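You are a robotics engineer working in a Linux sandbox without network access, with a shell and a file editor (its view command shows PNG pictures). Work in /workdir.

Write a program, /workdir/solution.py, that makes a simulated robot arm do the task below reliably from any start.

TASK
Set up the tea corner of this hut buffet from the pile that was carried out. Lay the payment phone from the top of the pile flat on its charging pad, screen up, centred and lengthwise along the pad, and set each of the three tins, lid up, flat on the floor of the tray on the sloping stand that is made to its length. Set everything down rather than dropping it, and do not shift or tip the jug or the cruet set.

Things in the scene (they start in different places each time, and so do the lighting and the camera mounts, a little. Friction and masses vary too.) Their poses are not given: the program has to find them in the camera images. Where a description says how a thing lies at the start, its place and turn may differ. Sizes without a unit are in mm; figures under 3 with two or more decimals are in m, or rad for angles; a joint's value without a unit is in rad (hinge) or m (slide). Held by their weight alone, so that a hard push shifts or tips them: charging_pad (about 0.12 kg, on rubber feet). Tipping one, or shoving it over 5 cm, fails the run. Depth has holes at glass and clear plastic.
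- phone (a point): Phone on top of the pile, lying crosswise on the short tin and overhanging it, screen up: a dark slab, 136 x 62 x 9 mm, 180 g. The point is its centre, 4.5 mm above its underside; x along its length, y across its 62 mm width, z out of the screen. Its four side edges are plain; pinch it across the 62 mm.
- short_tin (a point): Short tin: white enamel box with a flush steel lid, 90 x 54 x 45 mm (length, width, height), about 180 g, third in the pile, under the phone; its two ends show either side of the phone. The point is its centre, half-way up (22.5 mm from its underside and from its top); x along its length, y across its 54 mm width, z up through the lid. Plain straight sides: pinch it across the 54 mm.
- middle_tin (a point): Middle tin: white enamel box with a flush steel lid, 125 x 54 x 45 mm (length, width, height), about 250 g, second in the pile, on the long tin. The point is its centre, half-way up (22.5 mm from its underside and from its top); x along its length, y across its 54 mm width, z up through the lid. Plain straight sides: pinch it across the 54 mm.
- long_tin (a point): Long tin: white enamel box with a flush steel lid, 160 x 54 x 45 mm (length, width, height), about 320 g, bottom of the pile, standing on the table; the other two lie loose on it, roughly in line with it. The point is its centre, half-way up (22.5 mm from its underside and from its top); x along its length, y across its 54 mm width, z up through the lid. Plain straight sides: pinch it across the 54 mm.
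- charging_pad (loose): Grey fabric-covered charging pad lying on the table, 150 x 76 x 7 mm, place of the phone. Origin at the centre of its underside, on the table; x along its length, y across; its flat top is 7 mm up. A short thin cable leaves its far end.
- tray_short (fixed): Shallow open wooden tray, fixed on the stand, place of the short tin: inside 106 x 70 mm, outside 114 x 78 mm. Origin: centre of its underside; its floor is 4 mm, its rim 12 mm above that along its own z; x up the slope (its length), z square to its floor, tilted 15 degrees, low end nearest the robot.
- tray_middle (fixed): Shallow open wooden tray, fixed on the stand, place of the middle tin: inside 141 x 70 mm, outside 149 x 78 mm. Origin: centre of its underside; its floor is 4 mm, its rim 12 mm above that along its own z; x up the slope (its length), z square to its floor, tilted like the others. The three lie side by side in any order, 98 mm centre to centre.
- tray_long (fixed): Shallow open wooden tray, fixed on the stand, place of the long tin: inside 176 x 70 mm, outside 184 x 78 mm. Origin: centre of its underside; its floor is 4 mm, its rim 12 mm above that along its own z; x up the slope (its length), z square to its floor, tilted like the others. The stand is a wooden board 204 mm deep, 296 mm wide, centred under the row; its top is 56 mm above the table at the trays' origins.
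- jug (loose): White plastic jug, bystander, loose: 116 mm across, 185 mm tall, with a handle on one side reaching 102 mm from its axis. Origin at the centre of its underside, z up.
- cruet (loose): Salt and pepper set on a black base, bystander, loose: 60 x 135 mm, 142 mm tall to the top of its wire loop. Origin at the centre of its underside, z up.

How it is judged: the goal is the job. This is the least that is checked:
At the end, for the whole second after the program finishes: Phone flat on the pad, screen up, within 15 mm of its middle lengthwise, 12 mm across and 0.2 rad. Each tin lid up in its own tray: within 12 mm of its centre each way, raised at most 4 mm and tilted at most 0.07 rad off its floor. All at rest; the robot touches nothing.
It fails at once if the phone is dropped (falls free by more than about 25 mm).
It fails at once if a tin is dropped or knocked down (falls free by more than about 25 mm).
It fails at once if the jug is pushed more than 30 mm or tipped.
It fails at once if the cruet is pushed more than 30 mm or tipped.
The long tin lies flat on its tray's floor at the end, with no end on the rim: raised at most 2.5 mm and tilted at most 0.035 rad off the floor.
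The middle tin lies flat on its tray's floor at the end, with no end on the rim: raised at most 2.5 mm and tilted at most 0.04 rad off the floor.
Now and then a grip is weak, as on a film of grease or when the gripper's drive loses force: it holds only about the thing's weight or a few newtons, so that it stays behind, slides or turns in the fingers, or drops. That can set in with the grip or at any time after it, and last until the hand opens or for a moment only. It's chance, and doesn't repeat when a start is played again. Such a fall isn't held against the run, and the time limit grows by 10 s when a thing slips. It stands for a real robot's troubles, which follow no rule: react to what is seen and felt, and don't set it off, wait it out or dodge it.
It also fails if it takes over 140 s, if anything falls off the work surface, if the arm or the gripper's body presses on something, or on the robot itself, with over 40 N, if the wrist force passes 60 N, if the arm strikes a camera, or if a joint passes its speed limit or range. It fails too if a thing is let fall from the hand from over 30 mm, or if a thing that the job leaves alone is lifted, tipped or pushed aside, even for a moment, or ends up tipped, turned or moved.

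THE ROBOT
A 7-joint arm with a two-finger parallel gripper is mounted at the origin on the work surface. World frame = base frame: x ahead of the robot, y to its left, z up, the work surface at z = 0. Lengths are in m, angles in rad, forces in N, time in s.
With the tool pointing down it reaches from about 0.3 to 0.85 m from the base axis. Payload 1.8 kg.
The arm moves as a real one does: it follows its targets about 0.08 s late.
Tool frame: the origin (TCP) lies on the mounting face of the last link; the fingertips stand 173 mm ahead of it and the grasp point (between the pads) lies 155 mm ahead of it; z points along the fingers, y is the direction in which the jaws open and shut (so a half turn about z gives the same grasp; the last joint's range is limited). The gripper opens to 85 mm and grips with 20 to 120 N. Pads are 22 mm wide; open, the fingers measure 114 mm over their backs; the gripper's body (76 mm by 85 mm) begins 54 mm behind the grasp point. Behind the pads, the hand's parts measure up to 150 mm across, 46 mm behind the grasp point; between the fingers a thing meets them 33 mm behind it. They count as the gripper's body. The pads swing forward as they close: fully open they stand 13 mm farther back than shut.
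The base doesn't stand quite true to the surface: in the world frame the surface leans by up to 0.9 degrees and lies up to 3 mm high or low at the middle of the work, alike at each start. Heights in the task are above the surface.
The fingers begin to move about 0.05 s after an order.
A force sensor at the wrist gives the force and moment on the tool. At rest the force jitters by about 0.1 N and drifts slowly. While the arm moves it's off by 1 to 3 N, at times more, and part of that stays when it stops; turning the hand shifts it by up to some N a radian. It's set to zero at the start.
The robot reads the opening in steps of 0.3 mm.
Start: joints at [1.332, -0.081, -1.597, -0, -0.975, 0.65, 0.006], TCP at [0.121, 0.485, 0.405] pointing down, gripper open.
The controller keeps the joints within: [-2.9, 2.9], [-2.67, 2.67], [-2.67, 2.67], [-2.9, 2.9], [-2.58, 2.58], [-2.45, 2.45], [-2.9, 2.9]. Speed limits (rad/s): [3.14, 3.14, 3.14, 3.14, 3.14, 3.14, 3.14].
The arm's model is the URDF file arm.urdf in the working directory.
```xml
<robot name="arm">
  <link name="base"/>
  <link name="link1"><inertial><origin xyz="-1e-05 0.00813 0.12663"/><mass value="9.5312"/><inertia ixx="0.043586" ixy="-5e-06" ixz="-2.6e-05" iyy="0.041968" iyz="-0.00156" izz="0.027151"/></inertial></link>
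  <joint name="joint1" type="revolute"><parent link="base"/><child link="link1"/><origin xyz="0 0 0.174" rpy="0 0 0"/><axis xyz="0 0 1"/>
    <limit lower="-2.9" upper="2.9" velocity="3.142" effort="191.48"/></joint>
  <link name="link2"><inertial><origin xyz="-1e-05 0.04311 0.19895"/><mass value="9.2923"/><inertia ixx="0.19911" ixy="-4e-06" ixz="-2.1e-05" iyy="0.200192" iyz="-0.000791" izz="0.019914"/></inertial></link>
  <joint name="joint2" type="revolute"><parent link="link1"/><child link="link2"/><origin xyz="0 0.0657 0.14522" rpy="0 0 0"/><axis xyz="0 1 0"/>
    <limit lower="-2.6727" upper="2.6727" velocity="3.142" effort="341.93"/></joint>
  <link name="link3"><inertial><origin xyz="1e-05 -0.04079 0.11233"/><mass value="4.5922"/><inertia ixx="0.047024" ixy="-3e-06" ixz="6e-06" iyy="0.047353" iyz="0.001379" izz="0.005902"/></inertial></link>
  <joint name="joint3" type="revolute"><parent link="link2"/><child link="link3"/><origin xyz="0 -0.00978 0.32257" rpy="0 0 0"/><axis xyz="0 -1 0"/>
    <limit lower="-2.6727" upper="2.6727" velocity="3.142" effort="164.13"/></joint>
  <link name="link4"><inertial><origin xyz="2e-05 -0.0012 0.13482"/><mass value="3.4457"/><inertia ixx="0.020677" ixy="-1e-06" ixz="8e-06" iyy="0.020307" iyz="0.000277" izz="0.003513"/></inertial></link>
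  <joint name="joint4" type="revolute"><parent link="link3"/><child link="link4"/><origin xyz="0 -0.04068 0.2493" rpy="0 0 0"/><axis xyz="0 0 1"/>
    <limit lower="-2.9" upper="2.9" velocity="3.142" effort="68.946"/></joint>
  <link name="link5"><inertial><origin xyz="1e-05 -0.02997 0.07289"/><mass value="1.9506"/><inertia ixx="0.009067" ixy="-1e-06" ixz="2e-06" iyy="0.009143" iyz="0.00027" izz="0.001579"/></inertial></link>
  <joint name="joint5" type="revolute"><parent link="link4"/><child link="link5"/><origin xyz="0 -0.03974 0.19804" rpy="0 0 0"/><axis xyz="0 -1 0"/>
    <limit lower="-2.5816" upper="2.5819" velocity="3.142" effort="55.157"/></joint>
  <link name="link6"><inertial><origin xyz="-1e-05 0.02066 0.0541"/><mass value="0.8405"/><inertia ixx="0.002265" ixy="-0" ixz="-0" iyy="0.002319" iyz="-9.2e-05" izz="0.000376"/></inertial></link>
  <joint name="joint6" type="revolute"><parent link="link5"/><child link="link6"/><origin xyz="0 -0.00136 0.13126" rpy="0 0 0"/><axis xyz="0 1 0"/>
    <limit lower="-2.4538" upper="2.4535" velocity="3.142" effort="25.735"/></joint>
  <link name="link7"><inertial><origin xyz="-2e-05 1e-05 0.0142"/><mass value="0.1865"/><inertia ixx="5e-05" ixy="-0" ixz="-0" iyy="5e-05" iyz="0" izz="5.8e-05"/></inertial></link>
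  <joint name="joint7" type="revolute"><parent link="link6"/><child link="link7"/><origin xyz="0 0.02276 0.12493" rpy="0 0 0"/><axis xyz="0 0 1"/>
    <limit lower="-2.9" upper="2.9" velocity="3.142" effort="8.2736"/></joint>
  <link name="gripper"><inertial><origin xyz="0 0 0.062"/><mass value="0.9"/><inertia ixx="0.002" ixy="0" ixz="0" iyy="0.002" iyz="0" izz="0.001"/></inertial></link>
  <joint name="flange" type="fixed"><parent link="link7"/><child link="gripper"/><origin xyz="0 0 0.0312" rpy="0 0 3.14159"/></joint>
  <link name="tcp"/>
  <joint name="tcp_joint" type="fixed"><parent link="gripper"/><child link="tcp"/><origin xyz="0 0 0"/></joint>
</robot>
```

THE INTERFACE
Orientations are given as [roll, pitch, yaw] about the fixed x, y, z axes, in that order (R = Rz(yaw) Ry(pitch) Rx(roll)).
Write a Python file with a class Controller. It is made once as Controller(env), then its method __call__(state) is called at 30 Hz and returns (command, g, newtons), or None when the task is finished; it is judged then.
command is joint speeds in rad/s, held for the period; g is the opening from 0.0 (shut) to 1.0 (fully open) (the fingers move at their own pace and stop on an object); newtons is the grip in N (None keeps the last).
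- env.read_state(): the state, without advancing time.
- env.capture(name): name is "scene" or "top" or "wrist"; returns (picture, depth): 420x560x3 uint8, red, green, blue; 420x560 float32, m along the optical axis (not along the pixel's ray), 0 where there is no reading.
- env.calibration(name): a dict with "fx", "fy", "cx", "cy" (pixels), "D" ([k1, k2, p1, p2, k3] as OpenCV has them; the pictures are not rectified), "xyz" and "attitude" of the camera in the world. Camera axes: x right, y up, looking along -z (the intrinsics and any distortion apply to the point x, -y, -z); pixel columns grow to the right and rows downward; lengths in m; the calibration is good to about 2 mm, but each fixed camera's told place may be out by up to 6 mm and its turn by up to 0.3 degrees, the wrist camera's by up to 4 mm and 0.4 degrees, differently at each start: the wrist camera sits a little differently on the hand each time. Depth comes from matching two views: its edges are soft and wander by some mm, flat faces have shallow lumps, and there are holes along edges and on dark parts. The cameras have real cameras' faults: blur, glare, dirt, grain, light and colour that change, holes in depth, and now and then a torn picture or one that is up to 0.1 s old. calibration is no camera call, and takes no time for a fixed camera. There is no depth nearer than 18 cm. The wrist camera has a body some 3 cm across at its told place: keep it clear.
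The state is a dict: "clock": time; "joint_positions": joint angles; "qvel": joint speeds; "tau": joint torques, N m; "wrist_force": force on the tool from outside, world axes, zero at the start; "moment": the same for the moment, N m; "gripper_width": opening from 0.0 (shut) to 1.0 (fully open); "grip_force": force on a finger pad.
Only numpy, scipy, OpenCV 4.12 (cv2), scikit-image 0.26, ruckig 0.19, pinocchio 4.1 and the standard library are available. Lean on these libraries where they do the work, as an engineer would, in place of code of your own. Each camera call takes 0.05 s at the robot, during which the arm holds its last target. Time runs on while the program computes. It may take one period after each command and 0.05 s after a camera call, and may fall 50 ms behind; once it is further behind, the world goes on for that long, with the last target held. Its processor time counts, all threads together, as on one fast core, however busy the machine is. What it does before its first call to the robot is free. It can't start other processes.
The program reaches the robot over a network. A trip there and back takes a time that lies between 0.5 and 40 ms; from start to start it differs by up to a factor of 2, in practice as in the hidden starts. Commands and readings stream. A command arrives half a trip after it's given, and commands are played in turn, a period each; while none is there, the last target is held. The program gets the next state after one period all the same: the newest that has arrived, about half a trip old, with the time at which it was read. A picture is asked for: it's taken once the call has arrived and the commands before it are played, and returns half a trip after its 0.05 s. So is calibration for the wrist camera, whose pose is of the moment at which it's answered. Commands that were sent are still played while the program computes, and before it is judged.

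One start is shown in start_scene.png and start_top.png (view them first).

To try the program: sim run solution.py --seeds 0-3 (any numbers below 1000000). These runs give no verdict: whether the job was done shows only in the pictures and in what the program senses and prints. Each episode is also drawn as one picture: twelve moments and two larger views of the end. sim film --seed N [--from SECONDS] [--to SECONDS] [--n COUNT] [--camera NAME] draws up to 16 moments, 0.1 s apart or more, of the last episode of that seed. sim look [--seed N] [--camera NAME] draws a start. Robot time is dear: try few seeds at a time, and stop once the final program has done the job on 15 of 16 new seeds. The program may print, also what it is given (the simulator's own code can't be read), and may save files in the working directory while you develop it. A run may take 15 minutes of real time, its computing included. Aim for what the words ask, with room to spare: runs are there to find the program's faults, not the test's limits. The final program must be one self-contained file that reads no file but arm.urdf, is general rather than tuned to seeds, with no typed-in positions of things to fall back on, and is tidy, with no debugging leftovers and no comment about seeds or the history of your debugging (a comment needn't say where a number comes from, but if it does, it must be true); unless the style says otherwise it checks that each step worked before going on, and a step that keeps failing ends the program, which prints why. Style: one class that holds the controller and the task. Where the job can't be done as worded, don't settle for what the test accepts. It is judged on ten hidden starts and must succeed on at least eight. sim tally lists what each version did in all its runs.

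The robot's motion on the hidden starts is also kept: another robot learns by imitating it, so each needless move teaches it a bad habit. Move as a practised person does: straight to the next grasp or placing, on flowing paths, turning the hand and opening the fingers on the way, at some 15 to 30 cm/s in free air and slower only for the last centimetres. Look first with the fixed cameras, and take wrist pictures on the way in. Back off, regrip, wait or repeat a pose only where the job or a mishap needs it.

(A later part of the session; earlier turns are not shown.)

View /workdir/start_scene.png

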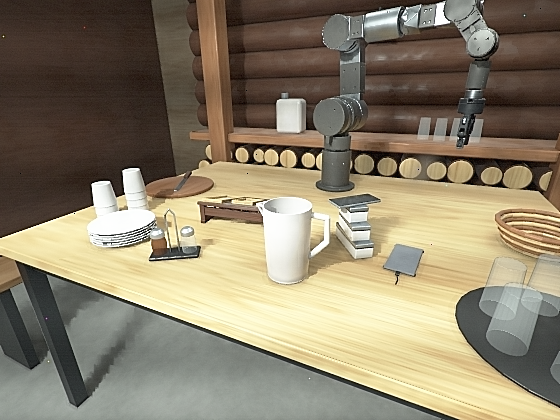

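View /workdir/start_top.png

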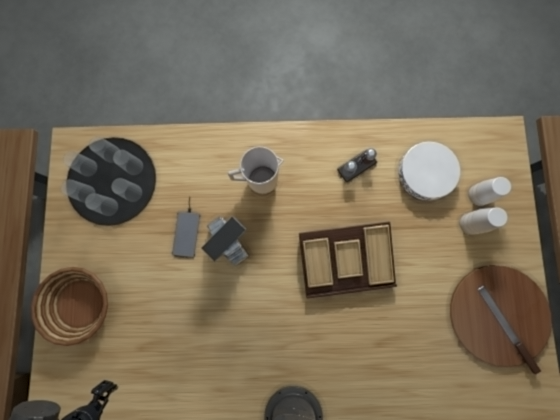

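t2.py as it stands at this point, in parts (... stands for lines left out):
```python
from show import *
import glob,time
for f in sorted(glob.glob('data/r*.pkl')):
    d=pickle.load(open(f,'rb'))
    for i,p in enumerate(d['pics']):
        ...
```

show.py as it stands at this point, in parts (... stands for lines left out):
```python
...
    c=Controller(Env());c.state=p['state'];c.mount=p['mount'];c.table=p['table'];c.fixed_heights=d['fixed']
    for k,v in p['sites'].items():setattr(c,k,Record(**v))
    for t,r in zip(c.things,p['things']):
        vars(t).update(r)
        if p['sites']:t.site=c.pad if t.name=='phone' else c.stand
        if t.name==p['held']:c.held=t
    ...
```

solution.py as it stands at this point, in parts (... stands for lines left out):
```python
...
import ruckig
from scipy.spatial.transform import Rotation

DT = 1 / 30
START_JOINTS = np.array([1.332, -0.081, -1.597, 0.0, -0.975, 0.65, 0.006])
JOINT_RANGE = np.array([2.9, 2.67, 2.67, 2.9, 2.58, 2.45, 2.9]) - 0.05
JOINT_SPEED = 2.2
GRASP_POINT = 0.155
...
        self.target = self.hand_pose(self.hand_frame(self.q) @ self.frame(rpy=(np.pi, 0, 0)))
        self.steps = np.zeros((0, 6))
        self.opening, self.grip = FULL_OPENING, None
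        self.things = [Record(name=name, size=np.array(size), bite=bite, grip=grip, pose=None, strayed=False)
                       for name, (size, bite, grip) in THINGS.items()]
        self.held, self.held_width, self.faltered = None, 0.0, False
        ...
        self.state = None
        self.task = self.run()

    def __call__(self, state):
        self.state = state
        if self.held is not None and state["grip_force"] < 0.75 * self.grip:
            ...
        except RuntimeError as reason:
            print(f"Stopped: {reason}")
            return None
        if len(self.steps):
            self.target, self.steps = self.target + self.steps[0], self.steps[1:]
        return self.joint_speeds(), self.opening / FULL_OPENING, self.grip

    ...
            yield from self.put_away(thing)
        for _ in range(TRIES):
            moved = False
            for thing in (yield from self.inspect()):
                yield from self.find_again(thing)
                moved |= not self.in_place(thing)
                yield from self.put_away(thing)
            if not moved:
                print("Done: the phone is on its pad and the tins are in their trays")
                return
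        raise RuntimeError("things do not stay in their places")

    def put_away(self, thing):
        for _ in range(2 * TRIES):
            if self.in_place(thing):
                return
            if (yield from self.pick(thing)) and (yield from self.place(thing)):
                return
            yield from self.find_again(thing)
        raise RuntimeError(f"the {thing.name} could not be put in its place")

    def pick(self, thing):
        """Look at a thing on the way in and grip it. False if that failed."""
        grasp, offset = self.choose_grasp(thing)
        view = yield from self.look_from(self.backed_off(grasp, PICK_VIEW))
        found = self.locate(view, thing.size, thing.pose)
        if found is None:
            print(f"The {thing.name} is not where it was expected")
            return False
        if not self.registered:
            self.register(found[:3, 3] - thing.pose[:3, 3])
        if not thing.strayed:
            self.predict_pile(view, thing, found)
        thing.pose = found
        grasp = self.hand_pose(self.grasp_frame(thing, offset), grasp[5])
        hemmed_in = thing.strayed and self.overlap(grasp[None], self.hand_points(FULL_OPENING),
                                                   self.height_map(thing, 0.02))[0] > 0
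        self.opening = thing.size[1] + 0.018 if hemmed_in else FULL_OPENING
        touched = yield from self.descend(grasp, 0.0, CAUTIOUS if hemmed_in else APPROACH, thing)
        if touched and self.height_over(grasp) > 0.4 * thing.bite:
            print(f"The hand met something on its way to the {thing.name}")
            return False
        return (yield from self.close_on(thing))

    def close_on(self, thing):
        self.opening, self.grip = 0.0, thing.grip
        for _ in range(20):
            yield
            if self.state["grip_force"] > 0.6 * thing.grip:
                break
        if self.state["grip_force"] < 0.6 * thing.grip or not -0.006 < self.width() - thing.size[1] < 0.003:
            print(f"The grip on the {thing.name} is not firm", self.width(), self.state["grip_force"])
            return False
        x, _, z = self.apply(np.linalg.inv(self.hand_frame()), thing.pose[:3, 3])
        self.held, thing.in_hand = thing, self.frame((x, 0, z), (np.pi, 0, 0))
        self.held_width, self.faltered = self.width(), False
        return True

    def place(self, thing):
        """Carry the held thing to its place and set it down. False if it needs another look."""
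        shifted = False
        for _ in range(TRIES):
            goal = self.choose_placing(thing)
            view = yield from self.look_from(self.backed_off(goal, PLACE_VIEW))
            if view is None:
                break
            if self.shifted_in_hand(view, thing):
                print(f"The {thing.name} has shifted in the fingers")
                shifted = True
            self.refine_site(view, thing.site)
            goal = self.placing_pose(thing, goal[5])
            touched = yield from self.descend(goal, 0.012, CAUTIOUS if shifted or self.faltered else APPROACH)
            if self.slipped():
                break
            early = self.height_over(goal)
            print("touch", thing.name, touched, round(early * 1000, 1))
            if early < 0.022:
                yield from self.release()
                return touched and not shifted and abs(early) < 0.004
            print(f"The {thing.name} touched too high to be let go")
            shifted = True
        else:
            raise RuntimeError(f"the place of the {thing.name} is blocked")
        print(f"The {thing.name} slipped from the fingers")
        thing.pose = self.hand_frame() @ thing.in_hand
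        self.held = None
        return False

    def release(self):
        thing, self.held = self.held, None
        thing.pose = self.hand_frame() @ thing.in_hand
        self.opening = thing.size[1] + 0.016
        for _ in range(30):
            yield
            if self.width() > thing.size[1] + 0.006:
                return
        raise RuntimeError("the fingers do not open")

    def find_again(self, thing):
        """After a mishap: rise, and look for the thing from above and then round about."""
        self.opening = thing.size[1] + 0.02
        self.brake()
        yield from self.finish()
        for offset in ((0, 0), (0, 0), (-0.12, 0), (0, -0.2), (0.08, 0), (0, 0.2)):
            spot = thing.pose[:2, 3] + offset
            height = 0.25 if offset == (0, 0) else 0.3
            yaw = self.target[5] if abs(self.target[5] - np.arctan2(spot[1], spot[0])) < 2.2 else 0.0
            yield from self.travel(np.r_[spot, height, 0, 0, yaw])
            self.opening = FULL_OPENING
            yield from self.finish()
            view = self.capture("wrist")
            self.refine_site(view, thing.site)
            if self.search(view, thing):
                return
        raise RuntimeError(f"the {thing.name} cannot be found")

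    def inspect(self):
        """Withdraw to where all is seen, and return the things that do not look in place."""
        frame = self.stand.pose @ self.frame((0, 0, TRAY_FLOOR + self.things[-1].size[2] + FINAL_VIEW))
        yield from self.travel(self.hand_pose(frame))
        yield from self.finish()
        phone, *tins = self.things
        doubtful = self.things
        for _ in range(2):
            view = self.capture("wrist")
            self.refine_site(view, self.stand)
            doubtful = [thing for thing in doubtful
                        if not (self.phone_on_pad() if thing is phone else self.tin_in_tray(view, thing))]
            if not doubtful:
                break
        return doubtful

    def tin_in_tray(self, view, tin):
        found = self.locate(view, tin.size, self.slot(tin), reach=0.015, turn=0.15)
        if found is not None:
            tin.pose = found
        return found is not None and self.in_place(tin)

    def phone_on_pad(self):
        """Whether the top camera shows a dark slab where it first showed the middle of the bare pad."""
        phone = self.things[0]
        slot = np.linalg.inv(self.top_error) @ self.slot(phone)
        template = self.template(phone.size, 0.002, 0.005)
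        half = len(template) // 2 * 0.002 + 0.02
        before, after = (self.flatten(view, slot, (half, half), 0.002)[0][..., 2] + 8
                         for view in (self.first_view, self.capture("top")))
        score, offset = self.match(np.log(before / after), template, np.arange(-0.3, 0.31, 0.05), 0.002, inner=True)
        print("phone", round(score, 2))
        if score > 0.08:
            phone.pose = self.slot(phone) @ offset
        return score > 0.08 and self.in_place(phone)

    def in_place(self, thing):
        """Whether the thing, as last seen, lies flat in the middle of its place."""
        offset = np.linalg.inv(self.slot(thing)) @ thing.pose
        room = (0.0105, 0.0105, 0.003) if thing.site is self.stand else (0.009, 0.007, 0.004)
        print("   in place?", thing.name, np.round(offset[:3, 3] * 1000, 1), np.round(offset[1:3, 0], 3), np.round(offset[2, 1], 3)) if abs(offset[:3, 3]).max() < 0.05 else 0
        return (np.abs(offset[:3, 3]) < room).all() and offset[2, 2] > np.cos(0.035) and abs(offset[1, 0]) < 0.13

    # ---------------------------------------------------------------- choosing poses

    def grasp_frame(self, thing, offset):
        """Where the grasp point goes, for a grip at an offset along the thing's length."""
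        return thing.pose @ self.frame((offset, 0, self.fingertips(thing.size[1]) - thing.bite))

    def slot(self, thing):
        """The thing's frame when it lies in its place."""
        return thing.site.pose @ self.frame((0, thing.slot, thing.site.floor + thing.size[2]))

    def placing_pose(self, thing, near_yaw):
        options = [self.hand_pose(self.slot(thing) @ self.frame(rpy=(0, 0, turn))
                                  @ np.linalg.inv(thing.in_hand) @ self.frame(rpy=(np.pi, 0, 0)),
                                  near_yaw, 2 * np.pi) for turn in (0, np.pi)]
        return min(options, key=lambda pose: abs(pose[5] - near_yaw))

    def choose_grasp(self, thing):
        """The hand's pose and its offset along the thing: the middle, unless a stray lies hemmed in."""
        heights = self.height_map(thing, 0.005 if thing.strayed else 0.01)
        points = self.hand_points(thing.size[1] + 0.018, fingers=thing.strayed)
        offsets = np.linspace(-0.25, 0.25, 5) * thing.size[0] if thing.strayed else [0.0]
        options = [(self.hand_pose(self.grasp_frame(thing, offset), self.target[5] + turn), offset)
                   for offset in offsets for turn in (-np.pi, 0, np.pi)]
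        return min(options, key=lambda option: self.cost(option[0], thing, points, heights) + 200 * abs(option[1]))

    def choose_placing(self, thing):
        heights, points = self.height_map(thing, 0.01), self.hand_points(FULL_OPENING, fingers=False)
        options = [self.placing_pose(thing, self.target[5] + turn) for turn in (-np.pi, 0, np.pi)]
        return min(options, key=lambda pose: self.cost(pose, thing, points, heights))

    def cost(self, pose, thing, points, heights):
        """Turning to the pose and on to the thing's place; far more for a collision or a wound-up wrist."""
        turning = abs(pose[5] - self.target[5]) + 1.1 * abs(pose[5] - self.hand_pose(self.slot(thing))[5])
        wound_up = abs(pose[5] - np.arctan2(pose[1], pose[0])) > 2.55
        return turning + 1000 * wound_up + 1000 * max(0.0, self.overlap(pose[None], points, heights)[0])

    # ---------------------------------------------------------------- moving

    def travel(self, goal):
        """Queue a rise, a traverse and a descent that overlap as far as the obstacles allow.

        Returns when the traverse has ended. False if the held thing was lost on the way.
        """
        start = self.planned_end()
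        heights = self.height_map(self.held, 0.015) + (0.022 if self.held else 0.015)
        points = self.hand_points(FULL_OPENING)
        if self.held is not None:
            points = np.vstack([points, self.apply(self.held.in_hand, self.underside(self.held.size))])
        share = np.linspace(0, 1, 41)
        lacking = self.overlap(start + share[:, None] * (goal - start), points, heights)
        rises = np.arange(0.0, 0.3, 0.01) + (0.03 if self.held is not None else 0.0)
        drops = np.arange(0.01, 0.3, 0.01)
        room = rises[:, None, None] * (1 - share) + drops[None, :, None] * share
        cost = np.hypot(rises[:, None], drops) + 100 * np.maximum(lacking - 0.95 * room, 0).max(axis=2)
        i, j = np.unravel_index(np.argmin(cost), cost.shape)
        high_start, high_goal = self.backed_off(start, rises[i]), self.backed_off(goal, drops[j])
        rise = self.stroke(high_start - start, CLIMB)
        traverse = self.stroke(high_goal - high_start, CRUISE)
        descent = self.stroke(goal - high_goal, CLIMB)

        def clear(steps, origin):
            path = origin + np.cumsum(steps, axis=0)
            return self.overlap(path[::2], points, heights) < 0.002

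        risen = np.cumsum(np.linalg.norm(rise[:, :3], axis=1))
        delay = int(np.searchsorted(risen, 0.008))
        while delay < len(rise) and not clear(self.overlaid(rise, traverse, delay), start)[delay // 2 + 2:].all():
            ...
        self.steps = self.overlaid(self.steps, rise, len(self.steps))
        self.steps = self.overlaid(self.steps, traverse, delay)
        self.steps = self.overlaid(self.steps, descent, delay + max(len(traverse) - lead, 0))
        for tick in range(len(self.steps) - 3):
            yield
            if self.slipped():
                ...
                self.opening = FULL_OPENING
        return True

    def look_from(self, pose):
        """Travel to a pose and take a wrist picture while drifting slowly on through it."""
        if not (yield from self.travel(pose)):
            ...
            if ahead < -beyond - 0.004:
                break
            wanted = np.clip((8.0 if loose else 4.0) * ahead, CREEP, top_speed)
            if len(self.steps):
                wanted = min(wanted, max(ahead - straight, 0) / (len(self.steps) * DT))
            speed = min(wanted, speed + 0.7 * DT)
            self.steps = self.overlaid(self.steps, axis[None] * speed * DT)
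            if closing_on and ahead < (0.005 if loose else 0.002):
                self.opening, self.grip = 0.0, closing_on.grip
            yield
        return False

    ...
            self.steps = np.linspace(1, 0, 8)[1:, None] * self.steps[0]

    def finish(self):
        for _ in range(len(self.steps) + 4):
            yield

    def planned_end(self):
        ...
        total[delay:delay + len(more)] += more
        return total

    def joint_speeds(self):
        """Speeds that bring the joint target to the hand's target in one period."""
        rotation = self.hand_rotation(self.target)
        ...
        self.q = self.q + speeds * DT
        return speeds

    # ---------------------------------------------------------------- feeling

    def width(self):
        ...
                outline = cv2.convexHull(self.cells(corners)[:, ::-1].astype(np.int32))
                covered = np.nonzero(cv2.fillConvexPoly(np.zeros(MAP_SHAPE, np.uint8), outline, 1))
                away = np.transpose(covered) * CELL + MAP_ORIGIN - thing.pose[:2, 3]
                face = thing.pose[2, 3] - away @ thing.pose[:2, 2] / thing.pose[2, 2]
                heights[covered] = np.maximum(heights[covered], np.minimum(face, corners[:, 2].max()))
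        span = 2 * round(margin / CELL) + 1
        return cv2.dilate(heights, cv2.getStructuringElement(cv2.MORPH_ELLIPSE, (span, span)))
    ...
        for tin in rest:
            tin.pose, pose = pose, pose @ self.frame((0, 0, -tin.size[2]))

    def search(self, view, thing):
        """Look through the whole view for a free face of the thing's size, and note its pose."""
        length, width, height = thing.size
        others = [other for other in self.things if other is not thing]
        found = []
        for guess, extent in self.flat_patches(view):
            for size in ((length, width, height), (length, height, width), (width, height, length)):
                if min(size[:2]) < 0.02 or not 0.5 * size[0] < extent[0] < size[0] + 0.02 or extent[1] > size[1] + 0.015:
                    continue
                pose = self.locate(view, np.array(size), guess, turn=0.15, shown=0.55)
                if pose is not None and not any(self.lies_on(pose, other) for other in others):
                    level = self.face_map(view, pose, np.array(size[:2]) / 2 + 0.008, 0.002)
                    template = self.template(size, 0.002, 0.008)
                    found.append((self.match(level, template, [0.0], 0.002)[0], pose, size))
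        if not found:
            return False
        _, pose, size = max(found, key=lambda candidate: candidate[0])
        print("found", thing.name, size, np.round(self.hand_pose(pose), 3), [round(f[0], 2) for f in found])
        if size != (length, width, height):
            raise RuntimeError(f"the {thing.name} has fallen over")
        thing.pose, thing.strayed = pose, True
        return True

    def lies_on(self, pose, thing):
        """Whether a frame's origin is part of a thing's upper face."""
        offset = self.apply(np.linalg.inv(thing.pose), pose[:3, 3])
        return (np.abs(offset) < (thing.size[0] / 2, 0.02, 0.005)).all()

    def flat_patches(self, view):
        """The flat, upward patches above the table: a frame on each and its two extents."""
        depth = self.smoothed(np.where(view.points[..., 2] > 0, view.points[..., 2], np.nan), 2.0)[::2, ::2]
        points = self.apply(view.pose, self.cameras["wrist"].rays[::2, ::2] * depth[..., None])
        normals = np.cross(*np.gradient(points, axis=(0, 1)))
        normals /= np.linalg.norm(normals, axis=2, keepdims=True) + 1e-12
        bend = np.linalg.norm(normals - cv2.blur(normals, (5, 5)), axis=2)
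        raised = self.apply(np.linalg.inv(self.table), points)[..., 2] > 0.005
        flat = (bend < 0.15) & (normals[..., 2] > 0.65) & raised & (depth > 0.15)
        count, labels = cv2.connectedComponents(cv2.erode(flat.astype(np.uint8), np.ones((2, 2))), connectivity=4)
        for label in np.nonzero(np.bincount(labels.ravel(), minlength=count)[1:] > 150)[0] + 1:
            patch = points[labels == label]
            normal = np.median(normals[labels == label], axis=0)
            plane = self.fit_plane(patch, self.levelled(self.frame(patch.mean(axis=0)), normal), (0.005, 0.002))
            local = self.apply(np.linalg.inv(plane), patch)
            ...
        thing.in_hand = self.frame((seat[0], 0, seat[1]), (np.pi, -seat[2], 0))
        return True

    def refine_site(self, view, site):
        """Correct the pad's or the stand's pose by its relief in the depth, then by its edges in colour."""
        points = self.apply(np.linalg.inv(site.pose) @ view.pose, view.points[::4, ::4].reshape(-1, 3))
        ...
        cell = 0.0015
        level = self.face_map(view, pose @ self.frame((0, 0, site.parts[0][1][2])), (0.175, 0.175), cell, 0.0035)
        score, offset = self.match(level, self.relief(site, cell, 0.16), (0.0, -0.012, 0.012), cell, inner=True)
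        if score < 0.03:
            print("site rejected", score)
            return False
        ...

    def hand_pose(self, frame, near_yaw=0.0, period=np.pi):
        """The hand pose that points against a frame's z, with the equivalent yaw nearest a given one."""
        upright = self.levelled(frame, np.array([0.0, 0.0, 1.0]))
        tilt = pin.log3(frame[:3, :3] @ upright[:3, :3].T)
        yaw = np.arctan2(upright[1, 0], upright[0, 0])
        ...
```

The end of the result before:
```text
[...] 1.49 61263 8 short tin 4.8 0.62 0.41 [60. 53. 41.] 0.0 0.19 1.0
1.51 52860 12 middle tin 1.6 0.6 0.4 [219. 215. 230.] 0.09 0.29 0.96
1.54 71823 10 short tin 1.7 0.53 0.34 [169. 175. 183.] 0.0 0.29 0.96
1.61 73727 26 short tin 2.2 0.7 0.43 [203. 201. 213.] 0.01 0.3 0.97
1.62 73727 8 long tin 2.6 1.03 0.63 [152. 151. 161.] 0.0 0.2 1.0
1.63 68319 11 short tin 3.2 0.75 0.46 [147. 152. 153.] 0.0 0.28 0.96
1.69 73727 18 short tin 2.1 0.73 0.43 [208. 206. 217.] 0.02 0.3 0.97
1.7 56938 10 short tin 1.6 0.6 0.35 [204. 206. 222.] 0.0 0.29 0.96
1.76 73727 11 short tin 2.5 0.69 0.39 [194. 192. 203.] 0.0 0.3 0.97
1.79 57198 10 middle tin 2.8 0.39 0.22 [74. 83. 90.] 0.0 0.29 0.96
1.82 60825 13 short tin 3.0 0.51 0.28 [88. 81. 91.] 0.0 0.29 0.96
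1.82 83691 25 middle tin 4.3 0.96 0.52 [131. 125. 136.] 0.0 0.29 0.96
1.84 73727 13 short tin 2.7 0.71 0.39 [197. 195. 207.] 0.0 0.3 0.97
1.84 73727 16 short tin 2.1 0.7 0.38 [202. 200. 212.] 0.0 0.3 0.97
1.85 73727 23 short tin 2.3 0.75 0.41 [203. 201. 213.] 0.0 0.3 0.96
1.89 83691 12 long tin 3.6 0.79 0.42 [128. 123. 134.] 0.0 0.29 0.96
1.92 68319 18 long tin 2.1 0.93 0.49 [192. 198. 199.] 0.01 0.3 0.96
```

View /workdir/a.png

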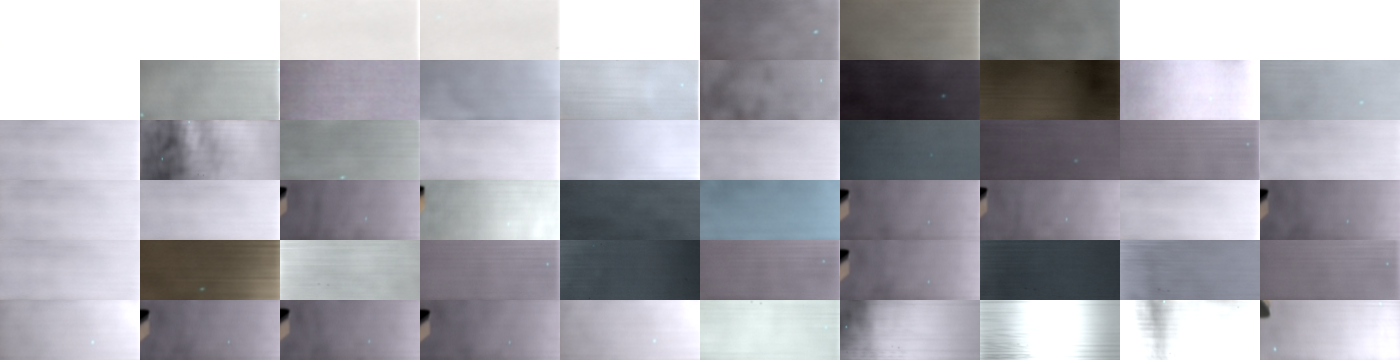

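```bash
cd /workdir; cat > t6.py <<'E'
from show import *
import glob
tiles=[]
for f in sorted(glob.glob('data/r*.pkl')):
    d=pickle.load(open(f,'rb'));n=0
    for i,p in list(enumerate(d['pics']))[::-1]:
        if i<3 or p['held'] or p['name']!='wrist' or n>=(9 if '81081' in f else 3):continue
        c,v=restore(d,i)
        for t in c.things[1:]:
            T=c.locate(v,t.size,t.pose,shown=.8)
            if T is None:continue
            eye=c.apply(np.linalg.inv(T),v.pose[:3,3])
            for ax,side in itertools.product((0,1),(-1,1)):
                ang=(side*eye[ax]-t.size[ax]/2)/eye[2]
                if ang<.22:continue
                yaw=np.arctan2(*(side*np.eye(2)[ax])[::-1])
                F=T@c.frame((0,0,-.0225),(0,0,yaw))@c.frame((t.size[ax]/2,0,0),(0,np.pi/2,0))
                col,_=c.flatten(v,F,(.035,.035),.0005);col=np.ascontiguousarray(col.transpose(1,0,2)[...,::-1].astype(np.uint8))
                col[25,:8]=col[115,:8]=(0,0,255);cv2.putText(col,f'{f[6:11]} {t.name[0]} {ang:.2f}',(2,137),0,.4,(0,255,0));tiles.append(col);n+=1
tiles=tiles[:88]
while len(tiles)%11:tiles.append(tiles[0]*0)
cv2.imwrite('a.png',np.vstack([np.hstack(tiles[i:i+11]) for i in range(0,len(tiles),11)]))
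E
python t6.py
```

View /workdir/a.png

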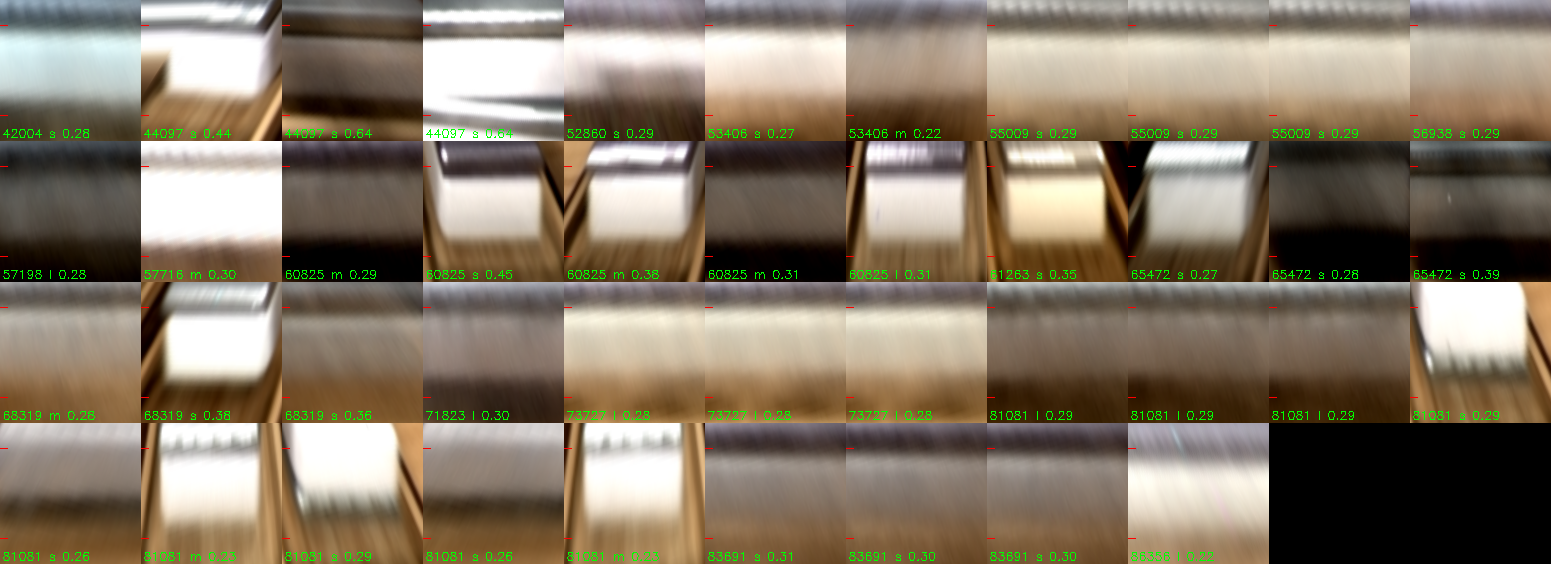

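```bash
cd /workdir; cp solution.py v3.py; python - <<'E'
exec(open('ed.py').read())
between("        self.things = [Record(","    def __call__",'''        # shape is as made; size is as it lies now, and lid is the lid's direction in its frame
        self.things = [Record(name=name, shape=np.array(shape), size=np.array(shape), lid=UP, bite=bite, grip=grip,
                              pose=None, lost=False, fell=False, strayed=False, jammed=False)
                       for name, (shape, bite, grip) in THINGS.items()]
        self.held, self.held_width, self.faltered = None, 0.0, False
        self.lagging = False
        self.cameras = {}
        self.state = None
        self.task = self.run()

''')
rep("        if len(self.steps):\n            self.target,","        if len(self.steps) and not self.lagging:\n            self.target,")
rep("DT = 1 / 30\n","DT = 1 / 30\nUP = np.array([0.0, 0.0, 1.0])\n")
rep("TRIES = 4\n","TRIES = 4\nCORNER = 0.016              # how far inside a corner a tin is gripped to be turned\nTURNING_GRIP = 110\n")
between("            for thing in (yield from self.inspect()):","    def inspect",'''            for thing in (yield from self.inspect()):
                yield from self.find_again(thing)
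                moved |= not self.in_place(thing)
                yield from self.put_away(thing)
            if not moved:
                print("Done: the phone is on its pad and the tins are in their trays")
                return
        raise RuntimeError("things do not stay in their places")

    def put_away(self, thing):
        for _ in range(3 * TRIES):
            if thing.lost:
                yield from self.find_again(thing)
            if self.in_place(thing):
                return
            if thing.jammed:
                yield from self.drag_clear(thing)
            elif thing.lid @ UP < 0.5:
                yield from self.turn_over(thing)
            elif (yield from self.pick(thing)) and (yield from self.place(thing)):
                return
        raise RuntimeError(f"the {thing.name} could not be put in its place")

    def pick(self, thing):
        """Look at a thing on the way in and grip it. False if that failed."""
        offsets = np.linspace(-0.25, 0.25, 5) * thing.size[0] if thing.strayed else [0.0]
        grasp, index = self.choose_grasp(thing, [self.grasp_frame(thing, offset) for offset in offsets],
                                         200 * np.abs(offsets))
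        if thing.jammed:
            return False
        view = yield from self.look_from(self.backed_off(grasp, PICK_VIEW))
        found = self.locate(view, thing.size, thing.pose)
        if found is None:
            print(f"The {thing.name} is not where it was expected")
            thing.lost = thing.fell = True
            return False
        if not self.registered:
            self.register(found[:3, 3] - thing.pose[:3, 3])
        if not thing.strayed:
            self.predict_pile(view, thing, found)
        thing.pose = found
        return (yield from self.take(thing, self.hand_pose(self.grasp_frame(thing, offsets[index]), grasp[5]), thing.grip))

    def take(self, thing, grasp, grip):
        """Go in, close the fingers, and check by their opening and force that the thing is held."""
        hemmed_in = thing.strayed and self.overlap(grasp[None], self.hand_points(FULL_OPENING),
                                                   self.height_map(thing, 0.02))[0] > 0
        self.opening, self.grip = thing.size[1] + 0.018 if hemmed_in else FULL_OPENING, grip
        touched = yield from self.descend(grasp, 0.0, CAUTIOUS if hemmed_in else APPROACH, thing)
        if touched and self.height_over(grasp) > 0.4 * thing.bite:
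            print(f"The hand met something on its way to the {thing.name}")
            thing.lost, thing.jammed = True, hemmed_in
            return False
        self.opening = 0.0
        for _ in range(20):
            yield
            if self.state["grip_force"] > 0.6 * grip:
                break
        fits = -0.006 < self.width() - thing.size[1] < 0.003
        if not fits or self.state["grip_force"] < 0.6 * grip:
            print(f"The grip on the {thing.name} is {'weak' if fits else 'wrong'}")
            thing.lost = not fits
            yield from self.open_clear_of(thing)
            return False
        hand = self.hand_frame()
        if hand[:3, 0] @ thing.pose[:3, 0] < 0:
            self.reframe(thing, self.frame(rpy=(0, 0, np.pi)))
        seat = np.linalg.inv(hand) @ thing.pose
        thing.in_hand = self.frame((seat[0, 3], 0, seat[2, 3]), (np.pi, np.arctan2(-seat[0, 2], -seat[2, 2]), 0))
        self.held, self.held_width, self.faltered = thing, self.width(), False
        return True

    def place(self, thing):
        """Carry the held thing to its place and set it down. False if it needs more work."""
        shifted = False
        for _ in range(TRIES):
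            goal = self.choose_placing(thing)
            view = yield from self.look_from(self.backed_off(goal, PLACE_VIEW))
            if view is not None:
                if self.shifted_in_hand(view, thing):
                    print(f"The {thing.name} has shifted in the fingers")
                    shifted = True
                self.refine_site(view, thing.site, 0.03)
                goal = self.placing_pose(thing, goal[5])
                touched = yield from self.descend(goal, 0.012, CAUTIOUS if shifted or self.faltered else APPROACH)
            if self.slipped():
                yield from self.lose()
                return False
            early = self.height_over(goal)
            print("touch", thing.name, touched, round(early * 1000, 1))
            if early < 0.022:
                thing.lost = shifted or not touched or abs(early) > (0.006 if thing.site is self.pad else 0.004)
                yield from self.release()
                return not thing.lost
            print(f"The {thing.name} touched too high to be let go")
            shifted = True
        raise RuntimeError(f"the place of the {thing.name} is blocked")

    def release(self):
        thing, self.held = self.held, None
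        thing.pose = self.hand_frame() @ thing.in_hand
        yield from self.open_clear_of(thing)

    def open_clear_of(self, thing):
        self.opening = thing.size[1] + 0.016
        for _ in range(45):
            yield
            if self.width() > thing.size[1] + 0.006:
                return
        raise RuntimeError("the fingers do not open")

    # ---------------------------------------------------------------- mishaps

    def lose(self):
        """The fingers have closed on nothing: the thing has stayed behind, or it has fallen."""
        thing, self.held = self.held, None
        last = self.hand_frame() @ thing.in_hand
        stayed = np.linalg.norm((last - thing.pose)[:3, 3]) < 0.07 and thing.pose[2, 2] > 0.5
        print(f"The {thing.name} {'stayed behind' if stayed else 'fell from the fingers'}")
        if not stayed:
            thing.pose, thing.lost, thing.fell = last, True, True
        self.opening = FULL_OPENING
        self.brake()
        while len(self.steps):
            yield

    def find_again(self, thing):
        """Rise and look for a thing: from above where it was, then round about."""
        origin = thing.pose[:2, 3]
        for offset in ((0, 0), (-0.14, 0), (0, -0.2), (0.08, 0), (0, 0.2), (0, 0)):
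            spot = origin + offset
            spot *= np.clip(np.linalg.norm(spot), 0.33, 0.75) / np.linalg.norm(spot)
            bearing = np.arctan2(spot[1], spot[0])
            view = yield from self.pause_at(np.r_[spot, 0.27, 0, 0, np.clip(self.target[5], bearing - 2, bearing + 2)])
            self.refine_site(view, thing.site, 0.2)
            if self.search(view, thing) and (yield from self.identify(thing)):
                thing.lost = thing.fell = False
                return
        raise RuntimeError(f"the {thing.name} cannot be found")

    def identify(self, thing):
        """A fallen tin may lie any way up: look from beyond its end until two views agree."""
        if thing is self.things[0] or not thing.fell and (thing.size == thing.shape).all() and thing.lid @ UP > 0.5:
            return True
        heights, points = self.height_map(thing, 0.02), self.hand_points(FULL_OPENING)
        for _ in range(TRIES):
            size = thing.size
            ends = [thing.pose @ self.frame(rpy=(0, 0, turn)) @ self.frame((size[0] / 2, 0, 0.13)) for turn in (0, np.pi)]
            poses = [self.hand_pose(end, self.target[5], 2 * np.pi) for end in ends]
            view = yield from self.pause_at(min(poses, key=lambda pose: self.cost(pose, points, heights)))
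            if not self.search(view, thing):
                return False
            if (thing.size == size).all():
                thing.lid = self.lid_direction(view, thing)
                print("lid", thing.lid)
                return True
        return False

    def turn_over(self, tin):
        """Grip a tin slantwise at a corner, turn that corner's end uppermost, and set it on the table."""
        on_end = tin.size[2] == tin.shape[0]
        print(f"The {tin.name} {'stands on its end' if on_end else 'is not lid up'}; turning it")
        if on_end:
            self.reframe(tin, self.frame(rpy=(0, 0, np.arctan2(tin.lid[1], tin.lid[0]))))
        corner = self.frame((tin.size[0] / 2 - CORNER, 0, -CORNER), (0, np.pi / 4, 0))
        grasp, _ = self.choose_grasp(tin, [tin.pose @ self.frame(rpy=(0, 0, turn)) @ corner
                                           for turn in ((0,) if on_end else (0, np.pi))], (0, 0))
        if tin.jammed:
            return
        yield from self.travel(self.backed_off(grasp, 0.07))
        if not (yield from self.take(tin, grasp, TURNING_GRIP)):
            return
        side = -np.sign(self.hand_frame()[:3, 2] @ tin.pose[:3, 0])
        to_end = self.frame((side * tin.size[0] / 2, 0, -tin.size[2] / 2), (0, side * np.pi / 2, 0))
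        self.reframe(tin, to_end)
        tin.in_hand = tin.in_hand @ to_end
        goal = self.choose_rest(tin)
        if (yield from self.travel(self.backed_off(goal, 0.04))):
            yield from self.descend(goal, 0.012, CAUTIOUS)
        if self.slipped():
            yield from self.lose()
            return
        if self.height_over(goal) > 0.03:
            raise RuntimeError(f"the {tin.name} cannot be set down to be turned")
        tin.lost = tin.fell = self.faltered or abs(self.height_over(goal)) > 0.009
        print("rest", round(self.height_over(goal) * 1000, 1))
        yield from self.release()
        tin.pose = self.levelled(tin.pose, self.table[:3, 2])

    def drag_clear(self, thing):
        """Press shut fingers on a thing that leaves them no room, and slide it to where there is some."""
        print(f"There is no room to grip the {thing.name}; sliding it clear")
        heights = self.height_map(thing, 0.0)
        press = self.hand_pose(thing.pose @ self.frame((0, 0, self.fingertips(0.0))), self.target[5])
        angles = np.arange(8) * np.pi / 4
        ways = np.c_[np.cos(angles), np.sin(angles)] @ thing.pose[:3, :2].T
        room = self.apply(thing.pose, self.underside(thing.size + (0.06, 0.08, 0)))
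        way = min(ways, key=lambda way: np.maximum(heights[tuple(self.cells(room + 0.05 * way).T)] - room[:, 2], 0.008).sum())
        yield from self.travel(self.backed_off(press, 0.04))
        self.opening = 0.0
        while self.width() > 0.005 and self.state["grip_force"] < 5:
            yield
        yield from self.finish()
        rest_force = self.force()
        if (yield from self.descend(press, 0.008, CAUTIOUS)):
            for speed in np.r_[np.zeros(8), 0.06 * np.sin(np.linspace(0, np.pi, 40))]:
                if (rest_force - self.force()) @ way > 15:
                    break
                pressing = self.backed_off(press, 2e-5 * (self.push(rest_force) - 10)) - press
                self.steps = self.overlaid(self.steps, (pressing + np.r_[way * speed * DT, 0, 0, 0])[None])
                yield
        thing.lost, thing.jammed = True, False

    def reframe(self, thing, change):
        """Describe a thing from another of its faces or ends."""
        turn = np.rint(change[:3, :3].T)
        thing.pose, thing.lid, thing.size = thing.pose @ change, turn @ thing.lid, np.abs(turn) @ thing.size

    # ---------------------------------------------------------------- checking the result

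''')
rep("            self.refine_site(view, self.stand)\n","            self.refine_site(view, self.stand, 0.2)\n")
rep("def refine_site(self, view, site):","def refine_site(self, view, site, least_score):")
rep("if score < 0.03:","if score < least_score:")
rep("        return (np.abs(offset[:3, 3]) < room).all() and offset[2, 2] > np.cos(0.035) and abs(offset[1, 0]) < 0.13",
"""        flat = thing.lid @ UP > 0.5 and offset[2, 2] > np.cos(0.035)
        return flat and (np.abs(offset[:3, 3]) < room).all() and abs(offset[1, 0]) < 0.13""")
rep("thing.site.floor + thing.size[2]))","thing.site.floor + thing.shape[2]))")
between("    def choose_grasp","    # ---------------------------------------------------------------- moving",'''    def choose_grasp(self, thing, frames, penalties):
        """The best hand pose for any of the frames, and which frame. Notes if none has room."""
        heights = self.height_map(thing, 0.005 if thing.strayed else 0.01)
        points = self.hand_points(thing.size[1] + 0.018, fingers=thing.strayed)
        onward = self.hand_pose(self.slot(thing))[5]
        options = [(self.hand_pose(frame, self.target[5] + turn), index)
                   for index, frame in enumerate(frames) for turn in (-np.pi, 0, np.pi)]
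        grasp, index = min(options, key=lambda option: self.cost(option[0], points, heights, onward) + penalties[option[1]])
        on_table = self.apply(np.linalg.inv(self.table), thing.pose[:3, 3])[2] < thing.size[2] + 0.01
        thing.jammed = thing.strayed and on_table and self.overlap(grasp[None], points, heights)[0] > 0.012
        return grasp, index

    def choose_placing(self, thing):
        heights, points = self.height_map(thing, 0.01), self.hand_points(FULL_OPENING, fingers=False)
        onward = self.hand_pose(self.slot(thing))[5]
        options = [self.placing_pose(thing, self.target[5] + turn) for turn in (-np.pi, 0, np.pi)]
        return min(options, key=lambda pose: self.cost(pose, points, heights, onward))

    def choose_rest(self, thing):
        """The hand pose that sets the held thing on the nearest roomy part of the table."""
        heights = self.height_map(thing, 0.0)
        spots = np.indices(MAP_SHAPE).transpose(1, 2, 0) * CELL + MAP_ORIGIN
        room = CELL * cv2.distanceTransform((heights < self.table[2, 3] + 0.018).astype(np.uint8), cv2.DIST_L2, 3)
        room = np.minimum(room, np.linalg.norm(spots - self.pad.pose[:2, 3], axis=2) - PAD_SIZE[0] / 2)
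        radius = np.linalg.norm(spots, axis=2)
        reachable = (np.abs(radius - 0.5) < 0.1) & (spots[..., 0] > 0.28)
        merit = 10 * np.minimum(room, 0.13) - np.linalg.norm(spots - self.target[:2], axis=2) - 10 * ~reachable
        spot = spots.reshape(-1, 2)[np.argmax(merit)] - self.table[:2, 3]
        options = [self.hand_pose(self.table @ self.frame((*spot, thing.size[2]), (0, 0, yaw)) @ np.linalg.inv(thing.in_hand)
                                  @ self.frame(rpy=(np.pi, 0, 0)), self.target[5], 2 * np.pi)
                   for yaw in np.arange(12) * np.pi / 6]
        heights, points = self.height_map(thing, 0.02), self.hand_points(FULL_OPENING, fingers=False)
        return min(options, key=lambda pose: self.cost(pose, points, heights))

    def cost(self, pose, points, heights, onward_yaw=None):
        """The joints' way to a pose and the turn after it; far more for a collision or a joint's limit."""
        q, way = self.q, 0.0
        for share in np.linspace(0.2, 1, 5):
            last, q = q, self.solve(self.target + share * (pose - self.target), q)
            way += np.linalg.norm(q - last)
        if onward_yaw is not None:
            way += 1.1 * abs(pose[5] - onward_yaw)
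        beyond = np.maximum(np.abs(q) + 0.3 - JOINT_RANGE, 0).sum()
        return way + 1000 * beyond + 1000 * max(0.0, self.overlap(pose[None], points, heights)[0])

''')
rep('''            points = np.vstack([points, self.apply(self.held.in_hand, self.underside(self.held.size))])''',
'''            faces = [self.underside(self.held.size * (1, 1, level)) for level in (0, 0.5, 1)]
            points = np.vstack([points, self.apply(self.held.in_hand, np.vstack(faces))])''')
rep('''        room = rises[:, None, None] * (1 - share) + drops[None, :, None] * share
''','''        first, last = (-self.hand_rotation(pose)[2, 2] for pose in (start, goal))
        room = first * rises[:, None, None] * (1 - share) + last * drops[None, :, None] * share
''')
rep("lacking - 0.95 * room","lacking - room")
between("        for tick in range(len(self.steps) - 3):","    def look_from",'''        opens_at = len(self.steps) - delay - 3
        while len(self.steps) > 3:
            yield
            if self.slipped():
                return False
            if self.held is None and len(self.steps) <= max(opens_at, 3):
                self.opening = FULL_OPENING
        return True

    def pause_at(self, pose):
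        """Travel to a pose and take a wrist picture at rest."""
        yield from self.travel(pose)
        yield from self.finish()
        return self.capture("wrist")

''')
rep("                self.opening, self.grip = 0.0, closing_on.grip\n","                self.opening = 0.0\n")
rep("        for _ in range(len(self.steps) + 4):\n            yield","        while len(self.steps):\n            yield\n        for _ in range(4):\n            yield")
between("    def joint_speeds","    # ---------------------------------------------------------------- feeling",'''    def solve(self, pose, q):
        """The joint angles for a hand pose that are nearest to q."""
        rotation = self.hand_rotation(pose)
        for _ in range(2):
            now = self.hand_frame(q)
            turn = pin.log3(rotation @ now[:3, :3].T)
            shift = pose[:3] - now[:3, 3] - GRASP_POINT * (rotation[:, 2] - now[:3, 2])
            jacobian = pin.computeFrameJacobian(self.model, self.data, q, self.tcp, pin.LOCAL_WORLD_ALIGNED)
            q = q + jacobian.T @ np.linalg.solve(jacobian @ jacobian.T + 1e-4 * np.eye(6), np.r_[shift, turn])
        return q

    def joint_speeds(self):
        """Speeds that bring the joint target to the hand's target; the path waits if they cannot."""
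        q = self.solve(self.target, self.q)
        speeds = (np.clip(q, -JOINT_RANGE, JOINT_RANGE) - self.q) / DT
        excess = np.abs(speeds).max() / JOINT_SPEED
        self.lagging = excess > 1.5
        speeds /= max(1.0, excess)
        self.q = self.q + speeds * DT
        return speeds

''')
rep("/ thing.pose[2, 2]\n","/ max(thing.pose[2, 2], 0.5)\n")
between("    def search(self","    def lies_on",'''    def search(self, view, thing):
        """Look through the whole view for any face of the thing, and note its pose and how it lies."""
        length, width, height = thing.shape
        sizes = np.array([(length, width, height), (length, height, width), (width, height, length)])
        others = [other for other in self.things if other is not thing]
        found = []
        for guess, extent in self.flat_patches(view):
            for size in sizes[sizes[:, 1] > 0.02]:
                if not 0.5 * size[0] < extent[0] < size[0] + 0.02 or extent[1] > size[1] + 0.015:
                    continue
                pose = self.locate(view, size, guess, turn=0.15, shown=0.5)
                if pose is None or any(self.lies_on(pose, other) for other in others):
                    continue
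                lowest = self.apply(np.linalg.inv(self.table) @ pose, self.corners(size))[:, 2].min()
                if lowest > -0.007:
                    level = self.face_map(view, pose, size[:2] / 2, 0.001, 0.003)
                    found.append((level.mean() + 0.1 * (lowest < 0.005), pose, size))
        if found:
            _, thing.pose, size = max(found, key=lambda candidate: candidate[0])
            thing.fell |= not (size == thing.size).all() or thing.lid @ UP < 0.5
            thing.size, thing.strayed = size, True
            print("found", thing.name, size, np.round(self.hand_pose(thing.pose), 3), [round(f[0], 2) for f in found])
        return bool(found)

    def lid_direction(self, view, tin):
        """Which way a tin's lid faces, from the dark band that it makes round the white box."""
        def shades(plane):
            colour, _ = self.flatten(view, plane, (0.018, 0.03), 0.0005)
            return np.linspace(-0.03, 0.03, len(colour)), colour.mean(axis=(1, 2)) + 8

        if tin.size[2] != tin.shape[2]:
            y, shade = shades(tin.pose)
            left, right = (shade[np.abs(y - centre) < 0.005].min() for centre in (0.016, -0.016))
            print("band", left, right)
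            return np.array([0.0, 1.0 if left < right else -1.0, 0.0])
        side = np.sign(self.apply(np.linalg.inv(tin.pose), view.pose[:3, 3])[0])
        y, shade = shades(tin.pose @ self.frame((side * tin.size[0] / 2, 0, -tin.size[2] / 2), (np.pi / 2, 0, side * np.pi / 2)))
        print("band", shade[y > 0.01].min(), np.median(shade[np.abs(y) < 0.005]))
        return UP if shade[y > 0.01].min() < 0.93 * np.median(shade[np.abs(y) < 0.005]) else -UP

''')
rep("frame, np.array([0.0, 0.0, 1.0]))","frame, UP)")
rep('''        yield from self.travel(self.hand_pose(frame))
        yield from self.finish()
''','''        yield from self.travel(self.hand_pose(frame))
        yield from self.finish()
''')
save()
s=open('show.py').read()
s=s.replace("vars(t).update(r)","vars(t).update(r)")
open('show.py','w').write(s)
E
cat > t7.py <<'E'
# kinematic dry run of slanted grasps: joint ranges, speeds and tracking error
from show import *
d=load('86356');c,v=restore(d,5);rng=np.random.default_rng(0);np.set_printoptions(precision=2,suppress=True,linewidth=150)
def go(goal):
    st=c.stroke(goal-c.target,CRUISE);m=e=0;n=0
    for s in st:
        c.target=c.target+s
        while True:
            sp=c.joint_speeds();m=max(m,abs(sp).max());e=max(e,np.linalg.norm(c.hand_frame(c.q)[:3,3]-c.target[:3]));n+=1
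            if not c.lagging or n>600:break
    return m,e,n-len(st)
c.held=None;c.fixed_heights*=0;pts=c.hand_points(.085,False);H=c.fixed_heights
for k in range(40):
    c.q=START_JOINTS.copy();c.target=c.hand_pose(c.hand_frame(c.q)@c.frame(rpy=(np.pi,0,0)))
    r,a=rng.uniform(.33,.68),rng.uniform(-.8,.8);p=np.array([r*np.cos(a),r*np.sin(a)]);go(np.r_[p,.2,0,0,a+rng.uniform(-1.5,1.5)])
    yaw=rng.uniform(-3.14,3.14);F=c.frame((*p,rng.choice([.03,.14])),(0,np.pi/4,yaw))
    g=min([c.hand_pose(F,c.target[5]+t) for t in(-np.pi,0,np.pi)],key=lambda x:c.cost(x,pts,H,0.))
    o=go(g);q1=c.q.copy();o2=go(np.r_[p,.2,0,0,0])
    print(round(r,2),round((yaw-a+np.pi)%(2*np.pi)-np.pi,1),q1,np.round(o,3),c.q[3:6],np.round(o2,3))
E
python t7.py
```

```text
0.55 -2.7 [-0.85 -0.1  -2.36  1.11 -0.63  0.07  1.37] [1.69 0.   0.  ] [-0.   -0.83  0.68] [1.11 0.   0.  ]
0.65 0.1 [ 0.21  1.29 -0.24 -0.07 -0.59  1.8  -0.1 ] [1.53 0.   0.  ] [ 0.   -0.82  0.72] [1.79 0.   0.  ]
0.66 1.7 [ 0.94  0.54 -1.38 -0.75 -0.78  0.72  2.  ] [1.3 0.  0. ] [-0.   -0.77  0.77] [1.66 0.   0.  ]
0.59 0.8 [-0.27  0.99 -0.91 -0.39 -0.77  1.16 -0.53] [1.32 0.   0.  ] [-0.   -0.86  0.66] [1.31 0.   0.  ]
0.43 -2.2 [-0.88 -0.12 -2.35  0.87 -0.85  0.33  1.02] [1.13 0.   0.  ] [-0.   -0.96  0.59] [0.84 0.   0.  ]
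0.56 2.9 [ 0.46 -0.49 -2.41 -0.63 -0.73 -0.14 -2.24] [1.2 0.  0. ] [ 0.   -0.88  0.63] [1.19 0.   0.  ]
0.67 0.9 [ 0.55  1.09 -0.56 -0.51 -0.68  1.43 -0.75] [1.04 0.   0.  ] [ 0.   -0.79  0.76] [1.09 0.   0.  ]
0.38 -1.5 [-0.3   0.21 -1.98  0.58 -0.95  0.57  0.69] [0.72 0.   0.  ] [ 0.   -1.11  0.49] [0.88 0.   0.  ]
0.5 -1.5 [ 0.1   0.29 -1.62  0.64 -0.95  0.74  0.92] [1.04 0.   0.  ] [ 0.   -0.95  0.58] [0.81 0.   0.  ]
0.44 -0.8 [-0.18  0.46 -1.39  0.38 -1.    0.98  0.53] [1.08 0.   0.  ] [ 0.   -1.01  0.54] [0.9 0.  0. ]
0.64 -2.2 [-0.9   0.41 -1.77  0.93 -0.69  0.38 -1.95] [2.2 0.  0. ] [ 0.   -0.8   0.74] [2.2 0.  0. ]
0.61 -2.4 [-0.9   0.01 -1.97  0.87 -0.76  0.32 -1.67] [1.55 0.   0.  ] [ 0.   -0.84  0.69] [2.2 0.  0. ]
0.45 2.4 [ 0.17 -0.48 -2.43 -0.84 -1.04  0.19 -1.38] [0.95 0.   0.  ] [ 0.   -1.03  0.52] [0.78 0.   0.  ]
0.35 -2.4 [-1.2  -0.53 -2.62  0.8  -1.1   0.21  1.04] [0.97 0.03 0.  ] [-0.   -1.2   0.43] [0.87 0.02 0.  ]
0.53 -1.6 [-0.83  0.34 -1.57  0.67 -0.91  0.75 -2.17] [1.7 0.  0. ] [ 0.   -0.9   0.62] [1.68 0.   0.  ]
0.46 -3.0 [-1.01 -0.98 -2.61  0.51 -1.05 -0.18  2.39] [1.21 0.   0.  ] [-0.   -0.97  0.57] [1.22 0.   0.  ]
0.48 -1.2 [ 0.29  0.42 -1.46  0.53 -0.96  0.89  0.75] [0.79 0.   0.  ] [ 0.   -0.96  0.57] [0.86 0.   0.  ]
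0.68 0.9 [ 0.98  1.1  -0.55 -0.51 -0.66  1.44 -0.77] [1.03 0.   0.  ] [ 0.   -0.78  0.78] [1.19 0.   0.  ]
0.5 -0.6 [-0.16  0.83 -1.12  0.28 -0.85  1.08  0.37] [1.04 0.   0.  ] [ 0.   -0.93  0.59] [1.26 0.   0.  ]
0.58 0.7 [ 0.94  0.84 -0.91 -0.4  -0.83  1.26 -0.57] [1.18 0.   0.  ] [ 0.   -0.86  0.66] [1.1 0.  0. ]
0.65 1.5 [ 1.15  0.8  -1.23 -0.7  -0.73  0.79  2.19] [1.18 0.   0.  ] [-0.   -0.77  0.77] [1.66 0.   0.  ]
0.67 3.0 [-0.43 -0.14 -2.14 -0.47 -0.5  -0.09  0.63] [1.91 0.   0.  ] [-0.   -0.77  0.78] [1.78 0.   0.  ]
0.62 1.9 [ 0.44  0.51 -1.68 -0.84 -0.73  0.49  2.1 ] [2.11 0.   0.  ] [-0.   -0.82  0.71] [2.02 0.   0.  ]
0.42 2.6 [ 0.83 -0.81 -2.61 -0.81 -1.15  0.04 -1.62] [1.04 0.   0.  ] [ 0.   -1.04  0.52] [1.03 0.   0.  ]
0.34 3.0 [ 1.35 -1.44 -2.62 -0.72 -1.8  -0.36 -2.  ] [1.13 0.11 0.  ] [ 0.   -1.46  0.17] [1.17 0.11 0.  ]
0.34 2.3 [ 1.46 -0.68 -2.53 -0.73 -1.29  0.31 -1.14] [0.75 0.   0.  ] [ 0.   -1.14  0.51] [0.85 0.   0.  ]
0.35 -1.5 [-0.13  0.17 -2.03  0.56 -0.94  0.6   0.65] [1.4 0.  0. ] [ 0.   -1.13  0.5 ] [1.03 0.   0.  ]
0.67 -1.7 [-0.32  0.72 -1.32  0.76 -0.7   0.72  1.06] [0.82 0.   0.  ] [-0.   -0.78  0.77] [0.75 0.   0.  ]
0.64 -0.9 [-0.71  0.97 -0.7   0.5  -0.77  1.33  0.73] [1.07 0.   0.  ] [-0.   -0.84  0.71] [1.1 0.  0. ]
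0.52 -1.8 [-0.07  0.17 -1.78  0.74 -0.92  0.59  1.09] [0.79 0.   0.  ] [ 0.   -0.92  0.6 ] [0.68 0.   0.  ]
0.47 2.4 [ 1.18 -0.36 -2.34 -0.85 -0.96  0.23 -1.35] [0.82 0.   0.  ] [ 0.   -0.94  0.59] [0.99 0.   0.  ]
0.52 -2.4 [-0.44  0.01 -2.24  0.99 -0.73  0.25 -1.98] [2.04 0.   0.  ] [ 0.   -0.95  0.57] [2.2 0.  3. ]
0.47 1.4 [ 1.16  0.31 -1.63 -0.58 -0.96  0.77  2.34] [1.52 0.   0.  ] [-0.   -0.98  0.56] [1.7 0.  0. ]
0.62 -1.9 [-1.26  0.54 -1.57  0.8  -0.75  0.56 -2.09] [1.83 0.   0.  ] [ 0.   -0.82  0.71] [1.99 0.   0.  ]
0.56 -3.1 [-0.36 -0.54 -2.4   0.01 -0.67 -0.18 -0.01] [1.18 0.   0.  ] [-0.   -0.88  0.64] [1.35 0.   0.  ]
0.63 0.3 [-0.62  1.3  -0.42 -0.15 -0.63  1.56 -0.22] [1.36 0.   0.  ] [-0.   -0.8   0.73] [1.5 0.  0. ]
0.5 -2.0 [ 0.14  0.02 -1.94  0.77 -0.96  0.49  1.14] [0.94 0.   0.  ] [ 0.   -0.96  0.57] [0.75 0.   0.  ]
0.63 -1.6 [ 0.19  0.71 -1.32  0.71 -0.73  0.77  0.97] [0.73 0.   0.  ] [ 0.   -0.8   0.73] [0.81 0.   0.  ]
0.68 2.7 [ 0.01  0.24 -2.07 -1.22 -0.52  0.03  1.77] [2.2 0.  1. ] [-0.   -0.77  0.79] [2.2 0.  6. ]
0.56 0.8 [ 1.02  0.78 -1.   -0.42 -0.88  1.16 -0.6 ] [1.07 0.   0.  ] [-0.   -0.9   0.62] [1.1 0.  0. ]
```

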